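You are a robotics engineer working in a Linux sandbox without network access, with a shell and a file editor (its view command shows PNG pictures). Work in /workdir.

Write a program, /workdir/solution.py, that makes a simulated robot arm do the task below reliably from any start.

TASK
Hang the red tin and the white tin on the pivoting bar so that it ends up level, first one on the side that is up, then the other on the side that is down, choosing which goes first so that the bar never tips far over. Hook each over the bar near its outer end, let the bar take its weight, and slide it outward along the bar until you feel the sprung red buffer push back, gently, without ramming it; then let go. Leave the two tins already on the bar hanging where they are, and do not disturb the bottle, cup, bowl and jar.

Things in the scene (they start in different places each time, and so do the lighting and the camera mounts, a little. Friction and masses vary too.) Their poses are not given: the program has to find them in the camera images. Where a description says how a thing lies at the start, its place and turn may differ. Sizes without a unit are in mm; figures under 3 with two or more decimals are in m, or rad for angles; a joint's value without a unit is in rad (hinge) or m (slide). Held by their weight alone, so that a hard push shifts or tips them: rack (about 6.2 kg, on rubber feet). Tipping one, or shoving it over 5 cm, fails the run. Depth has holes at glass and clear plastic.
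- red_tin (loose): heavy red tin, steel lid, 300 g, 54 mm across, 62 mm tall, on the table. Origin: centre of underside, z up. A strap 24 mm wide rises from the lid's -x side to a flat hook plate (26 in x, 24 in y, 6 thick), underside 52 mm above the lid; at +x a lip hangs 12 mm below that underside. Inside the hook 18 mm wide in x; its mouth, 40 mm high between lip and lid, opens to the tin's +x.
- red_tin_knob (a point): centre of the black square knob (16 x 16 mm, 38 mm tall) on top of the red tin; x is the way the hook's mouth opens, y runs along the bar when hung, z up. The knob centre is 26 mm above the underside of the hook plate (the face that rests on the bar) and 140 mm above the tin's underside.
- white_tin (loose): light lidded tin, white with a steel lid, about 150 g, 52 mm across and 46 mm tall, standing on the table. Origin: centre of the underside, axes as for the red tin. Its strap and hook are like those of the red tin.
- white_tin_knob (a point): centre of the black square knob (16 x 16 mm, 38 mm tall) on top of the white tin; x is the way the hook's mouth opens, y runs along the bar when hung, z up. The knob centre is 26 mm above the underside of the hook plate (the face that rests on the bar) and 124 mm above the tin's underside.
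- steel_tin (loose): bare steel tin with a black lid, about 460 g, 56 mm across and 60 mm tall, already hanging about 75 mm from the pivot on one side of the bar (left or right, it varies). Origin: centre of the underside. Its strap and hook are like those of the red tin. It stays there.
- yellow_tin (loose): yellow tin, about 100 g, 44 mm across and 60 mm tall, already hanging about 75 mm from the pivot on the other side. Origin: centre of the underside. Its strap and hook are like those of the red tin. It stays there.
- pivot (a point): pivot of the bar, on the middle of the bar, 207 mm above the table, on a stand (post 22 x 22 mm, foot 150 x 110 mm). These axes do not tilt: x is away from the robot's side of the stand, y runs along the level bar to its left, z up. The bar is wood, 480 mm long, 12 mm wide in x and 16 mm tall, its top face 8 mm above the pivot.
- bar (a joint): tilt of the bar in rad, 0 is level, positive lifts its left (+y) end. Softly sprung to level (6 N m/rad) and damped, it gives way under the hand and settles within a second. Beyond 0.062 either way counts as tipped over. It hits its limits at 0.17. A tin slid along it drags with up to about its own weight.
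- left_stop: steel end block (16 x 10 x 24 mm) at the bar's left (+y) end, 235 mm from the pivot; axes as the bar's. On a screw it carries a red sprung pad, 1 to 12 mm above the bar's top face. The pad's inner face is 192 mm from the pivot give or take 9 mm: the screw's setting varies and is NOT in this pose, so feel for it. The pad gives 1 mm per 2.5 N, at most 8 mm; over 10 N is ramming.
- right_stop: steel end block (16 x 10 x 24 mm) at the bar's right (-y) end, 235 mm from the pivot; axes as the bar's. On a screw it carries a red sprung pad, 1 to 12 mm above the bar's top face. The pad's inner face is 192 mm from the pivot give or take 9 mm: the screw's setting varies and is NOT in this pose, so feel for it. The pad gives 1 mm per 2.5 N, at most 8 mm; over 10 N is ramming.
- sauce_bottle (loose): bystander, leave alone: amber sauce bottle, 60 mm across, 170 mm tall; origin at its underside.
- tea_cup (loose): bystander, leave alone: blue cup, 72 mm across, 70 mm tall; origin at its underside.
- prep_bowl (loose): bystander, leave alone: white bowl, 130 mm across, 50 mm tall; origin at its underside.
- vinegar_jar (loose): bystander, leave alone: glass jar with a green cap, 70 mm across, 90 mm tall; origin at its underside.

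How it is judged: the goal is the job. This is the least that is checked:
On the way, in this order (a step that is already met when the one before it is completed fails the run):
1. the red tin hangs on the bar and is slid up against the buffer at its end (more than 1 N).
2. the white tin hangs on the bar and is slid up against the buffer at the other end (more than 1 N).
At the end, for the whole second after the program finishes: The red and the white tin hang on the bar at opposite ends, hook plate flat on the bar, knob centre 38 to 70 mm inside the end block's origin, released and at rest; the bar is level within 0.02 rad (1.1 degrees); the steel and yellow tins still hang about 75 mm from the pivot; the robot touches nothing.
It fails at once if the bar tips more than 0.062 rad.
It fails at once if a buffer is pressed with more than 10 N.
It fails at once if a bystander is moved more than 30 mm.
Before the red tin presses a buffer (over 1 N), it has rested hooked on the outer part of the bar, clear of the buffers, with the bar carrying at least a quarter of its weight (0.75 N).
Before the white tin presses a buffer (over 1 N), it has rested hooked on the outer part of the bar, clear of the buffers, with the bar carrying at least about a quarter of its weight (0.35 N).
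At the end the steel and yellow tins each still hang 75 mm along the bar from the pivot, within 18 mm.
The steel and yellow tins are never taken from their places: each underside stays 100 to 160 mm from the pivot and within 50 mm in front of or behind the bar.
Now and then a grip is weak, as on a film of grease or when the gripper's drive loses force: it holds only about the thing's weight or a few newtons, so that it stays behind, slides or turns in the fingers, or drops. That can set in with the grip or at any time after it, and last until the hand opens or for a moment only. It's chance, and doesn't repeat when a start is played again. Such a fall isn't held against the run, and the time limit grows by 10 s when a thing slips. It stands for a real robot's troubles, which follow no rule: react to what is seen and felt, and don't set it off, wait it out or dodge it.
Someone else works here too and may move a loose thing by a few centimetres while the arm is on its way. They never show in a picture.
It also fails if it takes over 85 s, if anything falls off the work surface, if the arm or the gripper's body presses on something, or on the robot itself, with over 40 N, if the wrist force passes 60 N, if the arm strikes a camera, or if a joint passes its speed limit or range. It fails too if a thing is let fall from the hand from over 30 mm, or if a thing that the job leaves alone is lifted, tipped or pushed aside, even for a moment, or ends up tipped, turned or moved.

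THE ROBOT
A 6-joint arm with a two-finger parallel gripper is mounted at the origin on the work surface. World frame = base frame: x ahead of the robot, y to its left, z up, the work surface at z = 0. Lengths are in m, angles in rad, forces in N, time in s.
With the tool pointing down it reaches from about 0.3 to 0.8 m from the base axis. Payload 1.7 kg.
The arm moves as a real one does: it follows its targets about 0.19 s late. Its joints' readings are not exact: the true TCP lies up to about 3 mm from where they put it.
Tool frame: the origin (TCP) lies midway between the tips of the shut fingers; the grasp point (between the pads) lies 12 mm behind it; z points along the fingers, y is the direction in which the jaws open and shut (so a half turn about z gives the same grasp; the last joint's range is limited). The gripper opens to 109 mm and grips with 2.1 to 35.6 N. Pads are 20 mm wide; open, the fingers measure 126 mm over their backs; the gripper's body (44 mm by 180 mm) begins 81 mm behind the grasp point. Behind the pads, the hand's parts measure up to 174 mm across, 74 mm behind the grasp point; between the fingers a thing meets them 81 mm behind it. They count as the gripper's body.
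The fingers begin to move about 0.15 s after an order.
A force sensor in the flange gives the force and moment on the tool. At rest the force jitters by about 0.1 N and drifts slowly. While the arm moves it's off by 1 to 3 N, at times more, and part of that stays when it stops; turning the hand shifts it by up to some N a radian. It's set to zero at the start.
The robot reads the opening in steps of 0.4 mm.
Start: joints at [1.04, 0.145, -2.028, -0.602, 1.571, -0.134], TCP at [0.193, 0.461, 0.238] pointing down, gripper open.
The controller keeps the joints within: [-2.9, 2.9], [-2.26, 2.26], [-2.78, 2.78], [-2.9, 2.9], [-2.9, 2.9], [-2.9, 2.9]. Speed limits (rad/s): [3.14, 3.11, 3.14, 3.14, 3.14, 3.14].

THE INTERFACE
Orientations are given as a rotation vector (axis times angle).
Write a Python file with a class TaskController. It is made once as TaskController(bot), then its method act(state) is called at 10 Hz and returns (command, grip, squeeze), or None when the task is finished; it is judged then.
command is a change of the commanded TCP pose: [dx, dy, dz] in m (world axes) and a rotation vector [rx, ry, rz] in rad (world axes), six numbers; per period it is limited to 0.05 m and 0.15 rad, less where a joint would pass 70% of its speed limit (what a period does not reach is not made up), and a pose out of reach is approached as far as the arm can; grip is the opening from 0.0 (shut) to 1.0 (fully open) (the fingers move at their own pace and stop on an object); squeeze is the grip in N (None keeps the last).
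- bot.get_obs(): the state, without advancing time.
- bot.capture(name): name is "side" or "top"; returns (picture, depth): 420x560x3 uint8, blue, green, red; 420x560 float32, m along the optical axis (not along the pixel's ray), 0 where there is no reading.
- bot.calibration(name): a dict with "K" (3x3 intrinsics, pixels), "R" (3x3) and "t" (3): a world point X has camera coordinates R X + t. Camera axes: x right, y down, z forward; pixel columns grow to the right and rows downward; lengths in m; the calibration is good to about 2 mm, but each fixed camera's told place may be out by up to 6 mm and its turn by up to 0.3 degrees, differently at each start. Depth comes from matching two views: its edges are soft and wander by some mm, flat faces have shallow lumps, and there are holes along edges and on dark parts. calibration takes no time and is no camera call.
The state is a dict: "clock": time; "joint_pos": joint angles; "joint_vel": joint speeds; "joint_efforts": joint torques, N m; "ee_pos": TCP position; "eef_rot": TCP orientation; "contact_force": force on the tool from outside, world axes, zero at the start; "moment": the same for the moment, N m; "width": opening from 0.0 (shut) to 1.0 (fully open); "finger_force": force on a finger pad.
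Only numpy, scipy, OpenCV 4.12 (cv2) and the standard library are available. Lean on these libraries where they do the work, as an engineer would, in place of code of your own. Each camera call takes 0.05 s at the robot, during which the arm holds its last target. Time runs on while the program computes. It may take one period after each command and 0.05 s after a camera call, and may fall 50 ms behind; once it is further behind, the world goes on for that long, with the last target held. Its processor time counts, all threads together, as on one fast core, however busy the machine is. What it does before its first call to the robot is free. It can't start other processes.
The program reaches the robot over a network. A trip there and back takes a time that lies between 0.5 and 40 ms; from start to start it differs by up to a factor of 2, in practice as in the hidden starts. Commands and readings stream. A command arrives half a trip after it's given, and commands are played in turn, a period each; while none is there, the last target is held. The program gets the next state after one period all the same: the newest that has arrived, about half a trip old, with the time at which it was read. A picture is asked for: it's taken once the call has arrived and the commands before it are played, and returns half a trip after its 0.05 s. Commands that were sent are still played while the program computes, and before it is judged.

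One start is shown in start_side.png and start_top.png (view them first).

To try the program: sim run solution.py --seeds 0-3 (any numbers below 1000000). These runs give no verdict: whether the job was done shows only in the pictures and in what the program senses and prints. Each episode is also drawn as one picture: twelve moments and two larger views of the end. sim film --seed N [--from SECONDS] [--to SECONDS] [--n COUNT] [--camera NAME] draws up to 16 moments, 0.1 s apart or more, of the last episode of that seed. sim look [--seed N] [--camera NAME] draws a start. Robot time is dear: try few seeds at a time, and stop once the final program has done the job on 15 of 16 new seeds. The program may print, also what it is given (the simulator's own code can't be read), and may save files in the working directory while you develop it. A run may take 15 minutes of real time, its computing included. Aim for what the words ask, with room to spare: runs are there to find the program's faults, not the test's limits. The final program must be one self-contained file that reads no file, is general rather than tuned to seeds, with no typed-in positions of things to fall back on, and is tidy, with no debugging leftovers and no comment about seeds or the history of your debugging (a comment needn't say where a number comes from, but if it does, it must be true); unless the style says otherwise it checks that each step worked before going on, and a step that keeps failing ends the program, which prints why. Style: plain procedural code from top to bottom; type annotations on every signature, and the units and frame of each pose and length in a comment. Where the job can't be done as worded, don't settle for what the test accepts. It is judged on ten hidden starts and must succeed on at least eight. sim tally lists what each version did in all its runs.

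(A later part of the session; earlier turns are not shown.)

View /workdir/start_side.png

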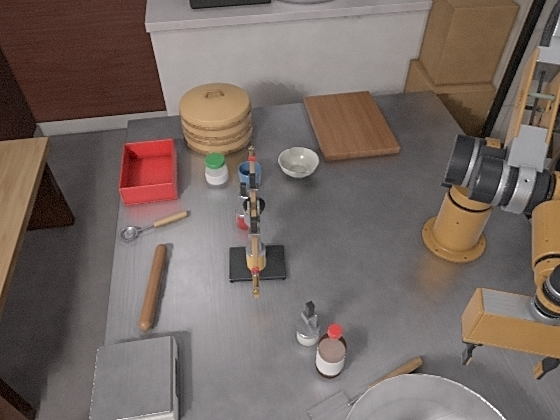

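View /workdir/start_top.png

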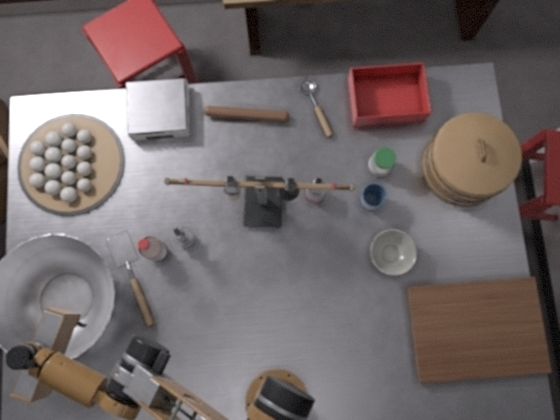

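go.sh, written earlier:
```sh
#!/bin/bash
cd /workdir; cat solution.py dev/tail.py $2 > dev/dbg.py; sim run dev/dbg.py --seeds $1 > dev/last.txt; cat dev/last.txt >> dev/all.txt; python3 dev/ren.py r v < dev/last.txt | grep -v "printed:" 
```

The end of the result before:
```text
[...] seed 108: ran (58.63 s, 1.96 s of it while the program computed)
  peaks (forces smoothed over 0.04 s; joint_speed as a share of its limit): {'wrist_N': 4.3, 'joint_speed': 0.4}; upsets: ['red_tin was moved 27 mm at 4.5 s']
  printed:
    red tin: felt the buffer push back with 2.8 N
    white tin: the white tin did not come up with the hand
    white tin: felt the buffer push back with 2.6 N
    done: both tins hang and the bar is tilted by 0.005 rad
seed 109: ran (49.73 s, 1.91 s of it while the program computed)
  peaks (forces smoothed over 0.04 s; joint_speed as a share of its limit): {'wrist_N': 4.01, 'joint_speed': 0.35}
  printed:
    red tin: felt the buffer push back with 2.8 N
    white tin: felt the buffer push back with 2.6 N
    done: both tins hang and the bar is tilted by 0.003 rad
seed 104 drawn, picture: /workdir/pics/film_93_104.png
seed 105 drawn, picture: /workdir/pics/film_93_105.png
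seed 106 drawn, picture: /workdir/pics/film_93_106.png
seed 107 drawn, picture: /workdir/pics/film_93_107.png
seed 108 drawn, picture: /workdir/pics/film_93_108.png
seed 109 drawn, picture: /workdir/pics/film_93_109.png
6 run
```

```bash
cd /workdir; grep -o "upsets.*" dev/all.txt | sort | uniq -c; grep -B6 "did not come up" dev/all.txt | head -40; cd dev; ./go.sh 103,105 | grep -v route | head -90
```

```text
      2 upsets: ['red_tin was moved 18 mm at 4.5 s']
      1 upsets: ['red_tin was moved 26 mm at 4.2 s']
      1 upsets: ['red_tin was moved 27 mm at 4.0 s']
      1 upsets: ['red_tin was moved 27 mm at 4.2 s']
      1 upsets: ['red_tin was moved 27 mm at 4.3 s']
      1 upsets: ['red_tin was moved 32 mm at 4.3 s']
      1 upsets: ['red_tin was moved 35 mm at 4.3 s']
     40.6        . update_tilt (0.07s) -0.043
     37.8- 40.6 hand_over ->  
     42.5         . update_tins (0.15s) white tin [ 0.4348 -0.1142] -9
     40.6- 42.5  approach -> [0.3 0.  1. ] 
     42.5- 44.5  pinch -> 0.079 w 17.0
     45.8        . update_hold (0.20s) slid 17.8 score 0.15 moved [ -1.8  -0.  -18. ] pitch -0.06
    white tin: the white tin did not come up with the hand
--
      0.0-  2.8 survey ->  
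      5.4         . update_tins (0.61s) red tin [0.4138 0.0462] -16 white tin [ 0.5348 -0.1598] -5
      7.1         . update_tins (0.18s) red tin [0.4128 0.0452] -16 white tin [ 0.5338 -0.1598] -5
      2.8-  7.1  approach -> [0.15 0.   1.  ] 
      7.1-  9.1  pinch -> 0.054 w 16.6
     10.2        . update_hold (0.25s) slid 19.0 score 0.15 moved [ -4.   0. -19.] pitch -0.00
    red tin: the red tin did not come up with the hand
seed 103: ran (62.93 s, 2.26 s of it while the program computed)
  peaks (forces smoothed over 0.04 s; joint_speed as a share of its limit): {'wrist_N': 6.22, 'joint_speed': 0.37}; upsets: ['red_tin was moved 18 mm at 5.5 s']
      2.8        . find_bar (0.06s) [ 0.5163  0.0822  0.1052 -0.041 ][0.1944 0.1884]
      2.8        . update_tins (1.12s) red tin [ 0.5405 -0.0585] -16 white tin [0.3925 0.1855] 9
      0.0-  2.8 survey ->  
      6.9         . update_tins (0.57s) red tin [ 0.5405 -0.0745] 0 white tin [0.3905 0.1855] 9
      8.4         . update_tins (0.18s) red tin [ 0.5405 -0.0745] 0 white tin [0.3895 0.1825] 9
      2.8-  8.4  approach -> [0.75 0.2  0.  ] 
      8.4- 10.3  pinch -> 0.49 w 21.4
     11.6        . update_hold (0.18s) slid 0.0 score 0.00 moved [-1.5  0.  -0. ] pitch -0.00
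      2.8- 11.6 pick -> 0.0 
     11.6- 15.0 set_down ->  
     16.2         . update_tins (0.20s) white tin [0.3895 0.1855] 9 red tin [ 0.4689 -0.1648] 6
     15.0- 16.2  approach -> [0.45 0.   1.  ] 
     16.2- 18.1  pinch -> 0.393 w 20.7
     18.6- 20.4  pinch -> 0.552 w 21.8
     20.8- 23.1  pinch -> 0.054 w 16.6
     24.1        . update_hold (0.18s) slid 0.0 score 0.00 moved [1.2 0.  0. ] pitch -0.00
     15.0- 24.1 pick -> 1.0 
     26.2        . update_hold (0.20s) slid 0.0 score 0.00 moved [ 1.7 -0.2 -0. ] pitch 0.00
     26.2        . wood_shift (0.01s) -2.0
     24.1- 28.1 hook_on ->  
     31.9        . update_tilt (0.06s) -0.014 plate [   0.3 -153.9    2.3]
     32.6        . update_tilt (0.07s) 0.017 plate [   0.4 -153.7    2.4]
     33.5        . update_tilt (0.08s) 0.017 plate [   0.1 -153.9    0.4]
     28.1- 33.5 seat ->  
    red tin: felt the buffer push back with 2.5 N
     33.5- 38.2 slide_to_buffer -> 0.177 
     38.6        . update_tilt (0.08s) 0.017 plate [   0.3 -177.4    0.7]
     40.8        . update_tilt (0.07s) 0.041
     38.2- 40.8 hand_over ->  
     42.7         . update_tins (0.14s) white tin [0.3915 0.1865] 9
     40.8- 42.7  approach -> [0.15 0.   1.  ] 
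     42.7- 44.5  pinch -> 0.006 w 15.9
     45.7        . update_hold (0.17s) slid 0.0 score 0.00 moved [-1.  0. -0.] pitch 0.00
     40.8- 45.7 pick -> 1.0 
     48.0        . update_hold (0.19s) slid 0.0 score 0.00 moved [-0.2  0.2 -0. ] pitch -0.00
     48.0        . wood_shift (0.00s) 0.8
     45.7- 49.8 hook_on ->  
     52.3        . update_tilt (0.07s) 0.018 plate [  0.3 160.7  -0.2]
     52.9        . update_tilt (0.08s) 0.010 plate [  0.2 160.8   0.8]
     49.8- 52.9 seat ->  
    white tin: felt the buffer push back with 2.8 N
     52.9- 57.2 slide_to_buffer -> 0.182 
     57.7        . update_tilt (0.08s) 0.011 plate [  0.3 183.6   0.7]
     59.9        . update_tilt (0.07s) 0.004
     57.2- 59.9 hand_over ->  
     61.6       . update_tilt (0.07s) 0.004
    done: both tins hang and the bar is tilted by 0.004 rad
seed 105: ran (51.4 s, 1.77 s of it while the program computed)
  peaks (forces smoothed over 0.04 s; joint_speed as a share of its limit): {'wrist_N': 4.08, 'joint_speed': 0.42}; upsets: ['red_tin was moved 29 mm at 4.6 s']
      2.8        . find_bar (0.07s) [0.6344 0.0248 0.003  0.041 ][0.1945 0.188 ]
      2.8        . update_tins (0.99s) red tin [ 0.4215 -0.1745] -21 white tin [0.4995 0.0955] 16
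      0.0-  2.8 survey ->  
      5.3         . update_tins (0.62s) red tin [ 0.4445 -0.1555] -21 white tin [0.4985 0.0955] 16
      6.6         . update_tins (0.18s) red tin [ 0.4455 -0.1535] -21 white tin [0.4995 0.0955] 16
      2.8-  6.6  approach -> [0.3 0.  1. ] 
      6.6-  8.6  pinch -> 0.006 w 15.9
      9.8        . update_hold (0.19s) slid 0.0 score 0.00 moved [-0.  0. -0.] pitch -0.00
      2.8-  9.8 pick -> 1.0 
     13.9        . update_hold (0.19s) slid 0.0 score 0.00 moved [-0.3  0.2 -0. ] pitch -0.00
     13.9        . wood_shift (0.00s) 0.2
      9.8- 15.7 hook_on ->  
     20.1        . update_tilt (0.07s) 0.003 plate [  0.4 160.6   0.8]
     20.9        . update_tilt (0.07s) -0.017 plate [  0.2 161.    0.4]
     15.7- 20.9 seat ->  
    red tin: felt the buffer push back with 2.7 N
     20.9- 26.0 slide_to_buffer -> 0.184 
     26.4        . update_tilt (0.08s) -0.017 plate [  0.3 185.4   0.3]
     28.7        . update_tilt (0.07s) -0.039
     26.0- 28.7 hand_over ->  
     30.9         . update_tins (0.14s) white tin [0.4985 0.0965] 16
     28.7- 30.9  approach -> [0.45 0.   1.  ] 
     30.9- 32.9  pinch -> 0.006 w 15.9
     34.1        . update_hold (0.19s) slid 0.0 score 0.00 moved [-0.  0. -0.] pitch -0.00
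     28.7- 34.1 pick -> 1.0 
     37.2        . update_hold (0.19s) slid 0.0 score 0.00 moved [-0.7 -0.   0. ] pitch -0.00
     37.2        . wood_shift (0.00s) -0.5
     34.1- 38.8 hook_on ->  
     41.1        . update_tilt (0.07s) -0.013 plate [   0.3 -153.4    0.5]
     41.8        . update_tilt (0.07s) 0.003 plate [  -0.3 -153.3    1.1]
     38.8- 41.8 seat ->  
    white tin: felt the buffer push back with 2.6 N
     41.8- 45.8 slide_to_buffer -> 0.175 
     46.3        . update_tilt (0.06s) -0.007 plate [   0.3 -175.5    0.9]
     48.4        . update_tilt (0.07s) -0.003
     45.8- 48.4 hand_over ->  
     50.0       . update_tilt (0.07s) -0.001
    done: both tins hang and the bar is tilted by -0.001 rad
seed 103 drawn, picture: /workdir/pics/film_95_103.png
```

```bash
cd /workdir; sim run solution.py --seeds 110-115
```

```text
seed 110: ran (47.23 s, 1.39 s of it while the program computed)
  peaks (forces smoothed over 0.04 s; joint_speed as a share of its limit): {'wrist_N': 4.2, 'joint_speed': 0.39}
  printed:
    red tin: felt the buffer push back with 2.8 N
    white tin: felt the buffer push back with 2.6 N
    done: both tins hang and the bar is tilted by 0.001 rad
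seed 111: ran (61.63 s, 2.12 s of it while the program computed)
  peaks (forces smoothed over 0.04 s; joint_speed as a share of its limit): {'wrist_N': 4.08, 'joint_speed': 0.52}
  printed:
    red tin: there is no clear way to go
    red tin: felt the buffer push back with 2.6 N
    white tin: felt the buffer push back with 2.8 N
    done: both tins hang and the bar is tilted by -0.003 rad
seed 112: ran (60.46 s, 1.73 s of it while the program computed)
  peaks (forces smoothed over 0.04 s; joint_speed as a share of its limit): {'wrist_N': 4.17, 'joint_speed': 0.44}
  printed:
    red tin: felt the buffer push back with 2.8 N
    white tin: felt the buffer push back with 2.6 N
    done: both tins hang and the bar is tilted by -0.006 rad
seed 113: ran (51.13 s, 1.61 s of it while the program computed)
  peaks (forces smoothed over 0.04 s; joint_speed as a share of its limit): {'wrist_N': 4.17, 'joint_speed': 0.33}
  printed:
    red tin: felt the buffer push back with 2.9 N
    white tin: felt the buffer push back with 2.8 N
    done: both tins hang and the bar is tilted by -0.002 rad
seed 114: ran (59.08 s, 1.73 s of it while the program computed)
  peaks (forces smoothed over 0.04 s; joint_speed as a share of its limit): {'wrist_N': 4.06, 'joint_speed': 0.47}
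  printed:
    red tin: felt the buffer push back with 2.8 N
    white tin: felt the buffer push back with 2.6 N
    done: both tins hang and the bar is tilted by 0.006 rad
seed 115: ran (57.92 s, 1.77 s of it while the program computed)
  peaks (forces smoothed over 0.04 s; joint_speed as a share of its limit): {'wrist_N': 3.75, 'joint_speed': 0.47}
  printed:
    red tin: felt the buffer push back with 2.5 N
    white tin: felt the buffer push back with 2.7 N
    done: both tins hang and the bar is tilted by -0.001 rad
seed 110 drawn, picture: /workdir/pics/film_101_110.png
seed 111 drawn, picture: /workdir/pics/film_101_111.png
seed 112 drawn, picture: /workdir/pics/film_101_112.png
seed 113 drawn, picture: /workdir/pics/film_101_113.png
seed 114 drawn, picture: /workdir/pics/film_101_114.png
seed 115 drawn, picture: /workdir/pics/film_101_115.png
6 run
```

```bash
cd /workdir; python3 - <<'E'
import cv2,glob,numpy as np
T=[]
for s in range(100,116):
    f=[g for g in glob.glob(f'pics/film_*_{s}.png') if g.split('_')[1] in('87','93','101')][0]; im=cv2.imread(f)
    a=im[0:225,0:300]; b=im[675:,600:]
    a=cv2.resize(a,(600,450),interpolation=cv2.INTER_CUBIC)[120:420,200:420]; b=b[120:420,200:420].copy()
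    cv2.putText(a,str(s),(4,20),0,.7,(0,255,255),2); T.append(np.hstack([a,b]))
cv2.imwrite('dev/a.png',np.vstack([np.hstack(T[i:i+4]) for i in range(0,16,4)]))
T=[]
for s in range(100,116):
    f=[g for g in glob.glob(f'pics/film_*_{s}.png') if g.split('_')[1] in('87','93','101')][0]; im=cv2.imread(f)
    b=im[675+110:675+330,100:480].copy(); cv2.putText(b,str(s),(4,20),0,.7,(0,255,255),2); T.append(b)
cv2.imwrite('dev/b.png',cv2.resize(np.vstack([np.hstack(T[i:i+4]) for i in range(0,16,4)]),None,fx=1.25,fy=1.25,interpolation=cv2.INTER_CUBIC))
E
sim tally | tail -30
```

View /workdir/dev/a.png

View /workdir/dev/b.png

```text
versions 1-8: 53 runs
version 9, dev/dbg.py: 1 runs, on seeds 7; peak wrist force 5 N, highest fall 0 mm, largest shift of a thing to be left alone 0 mm
version 10, dev/dbg.py: 4 runs, on seeds 1,3-4,11; peak wrist force 5 N, highest fall 0 mm, largest shift of a thing to be left alone 0 mm
version 11, dev/dbg.py: 4 runs, on seeds 4,20-22; peak wrist force 4 N, highest fall 0 mm, largest shift of a thing to be left alone 0 mm
version 12, dev/dbg.py: 8 runs, on seeds 4,21,23-28; peak wrist force 7 N, highest fall 0 mm, largest shift of a thing to be left alone 0 mm
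version 13, dev/dbg.py: 1 runs, on seeds 23; peak wrist force 4 N, highest fall 0 mm, largest shift of a thing to be left alone 0 mm
version 14, dev/dbg.py: 4 runs, on seeds 23,28-30; peak wrist force 7 N, highest fall 0 mm, largest shift of a thing to be left alone 0 mm
version 15, dev/dbg.py: 4 runs, on seeds 29,31-33; peak wrist force 5 N, highest fall 0 mm, largest shift of a thing to be left alone 0 mm
version 16, dev/dbg.py: 1 runs, on seeds 29; peak wrist force 4 N, highest fall 0 mm, largest shift of a thing to be left alone 0 mm
version 17, dev/dbg.py: 1 runs, on seeds 32; peak wrist force 4 N, highest fall 0 mm, largest shift of a thing to be left alone 0 mm
version 18, dev/dbg.py: 2 runs, on seeds 29,32; peak wrist force 4 N, highest fall 114 mm, largest shift of a thing to be left alone 0 mm
version 19, solution.py as it stands: 16 runs, on seeds 100-115; peak wrist force 9 N, highest fall 0 mm, largest shift of a thing to be left alone 0 mm
version 20, dev/dbg.py: 2 runs, on seeds 103,105; peak wrist force 6 N, highest fall 0 mm, largest shift of a thing to be left alone 0 mm
```

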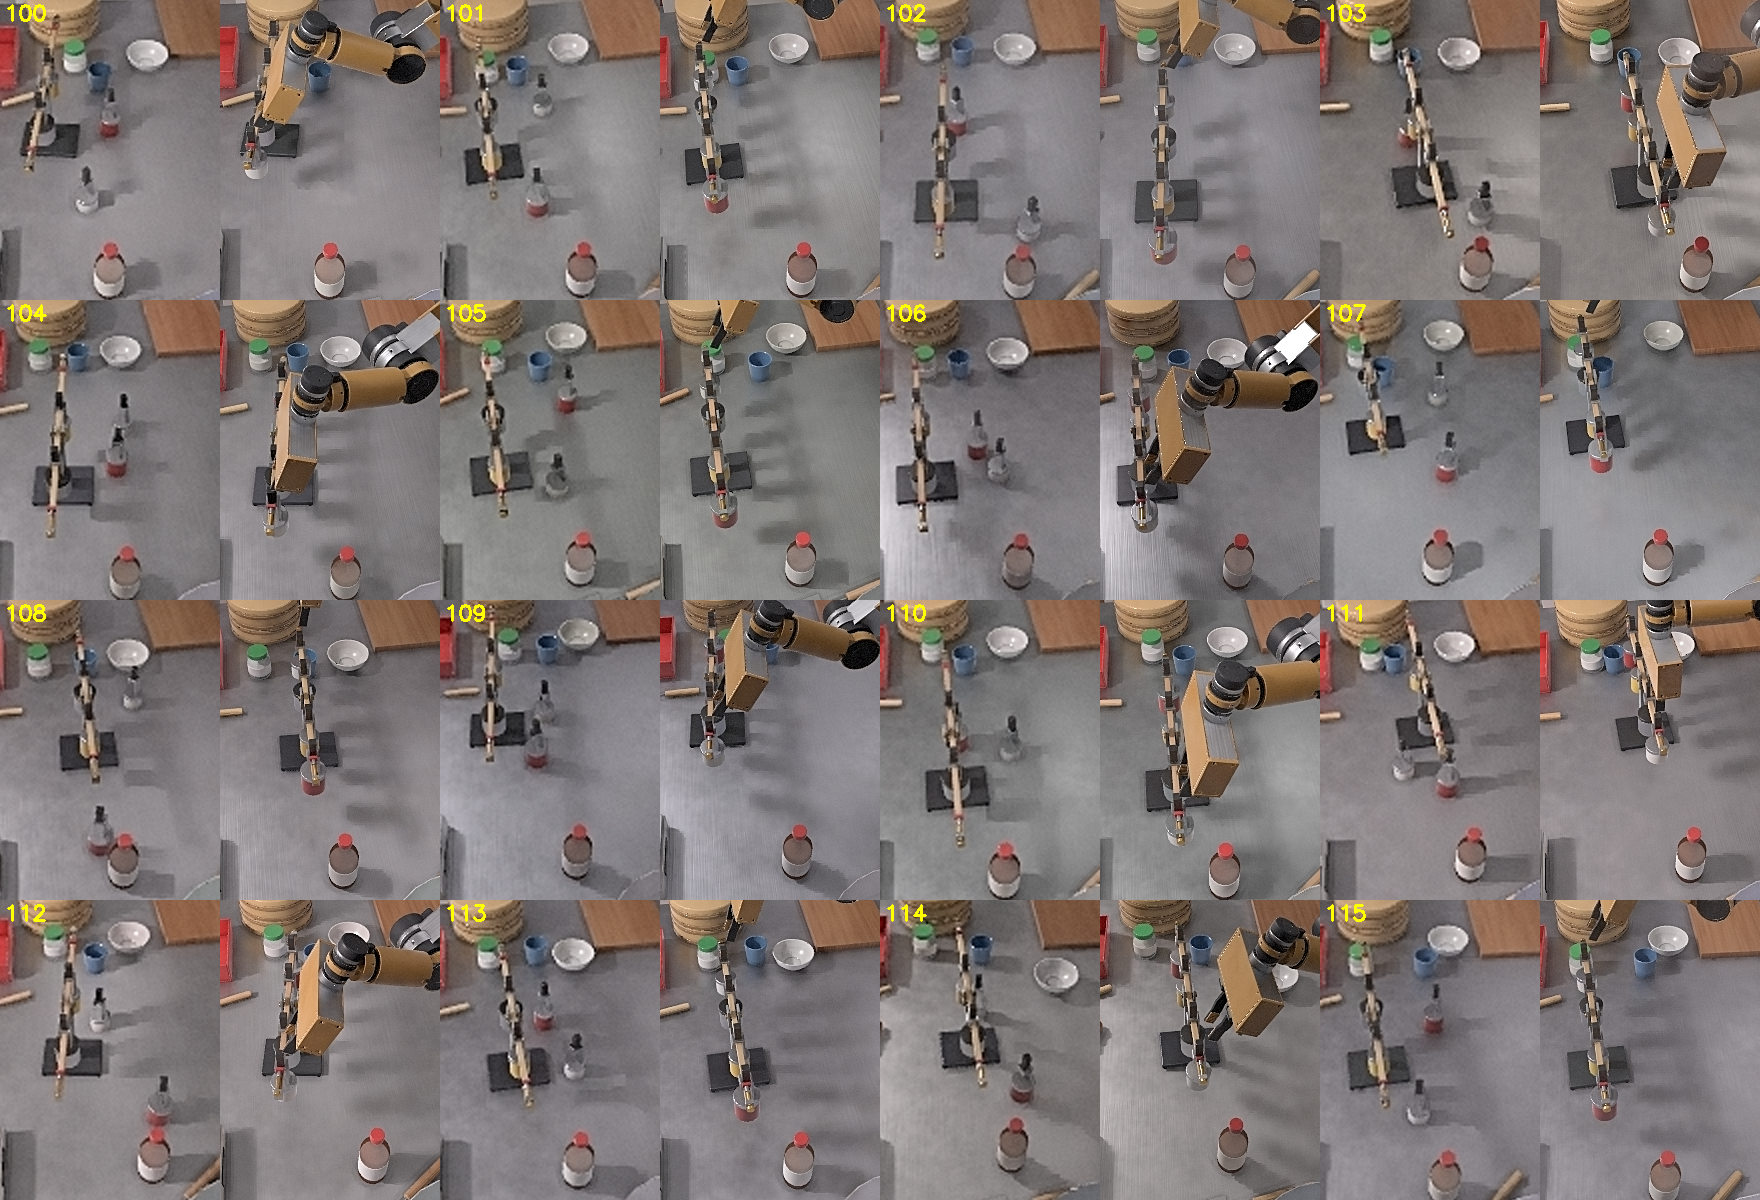

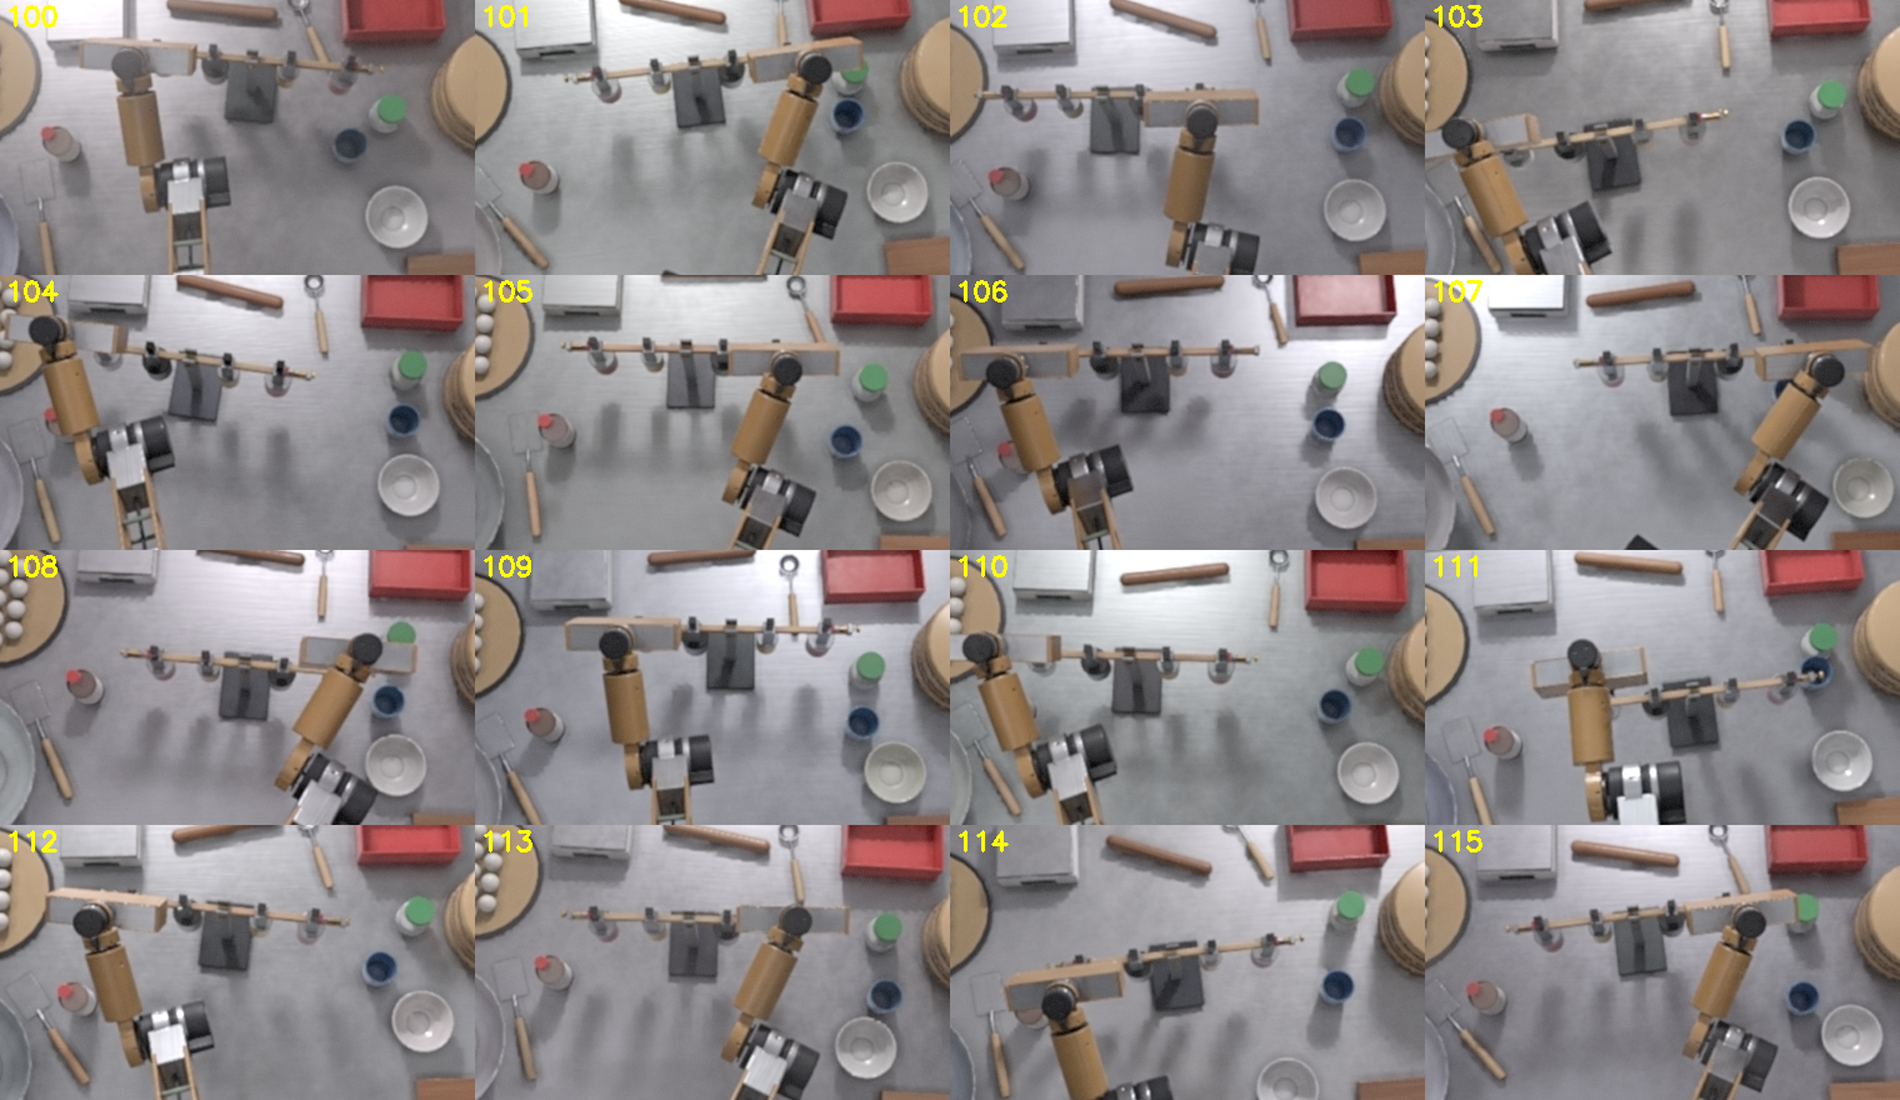

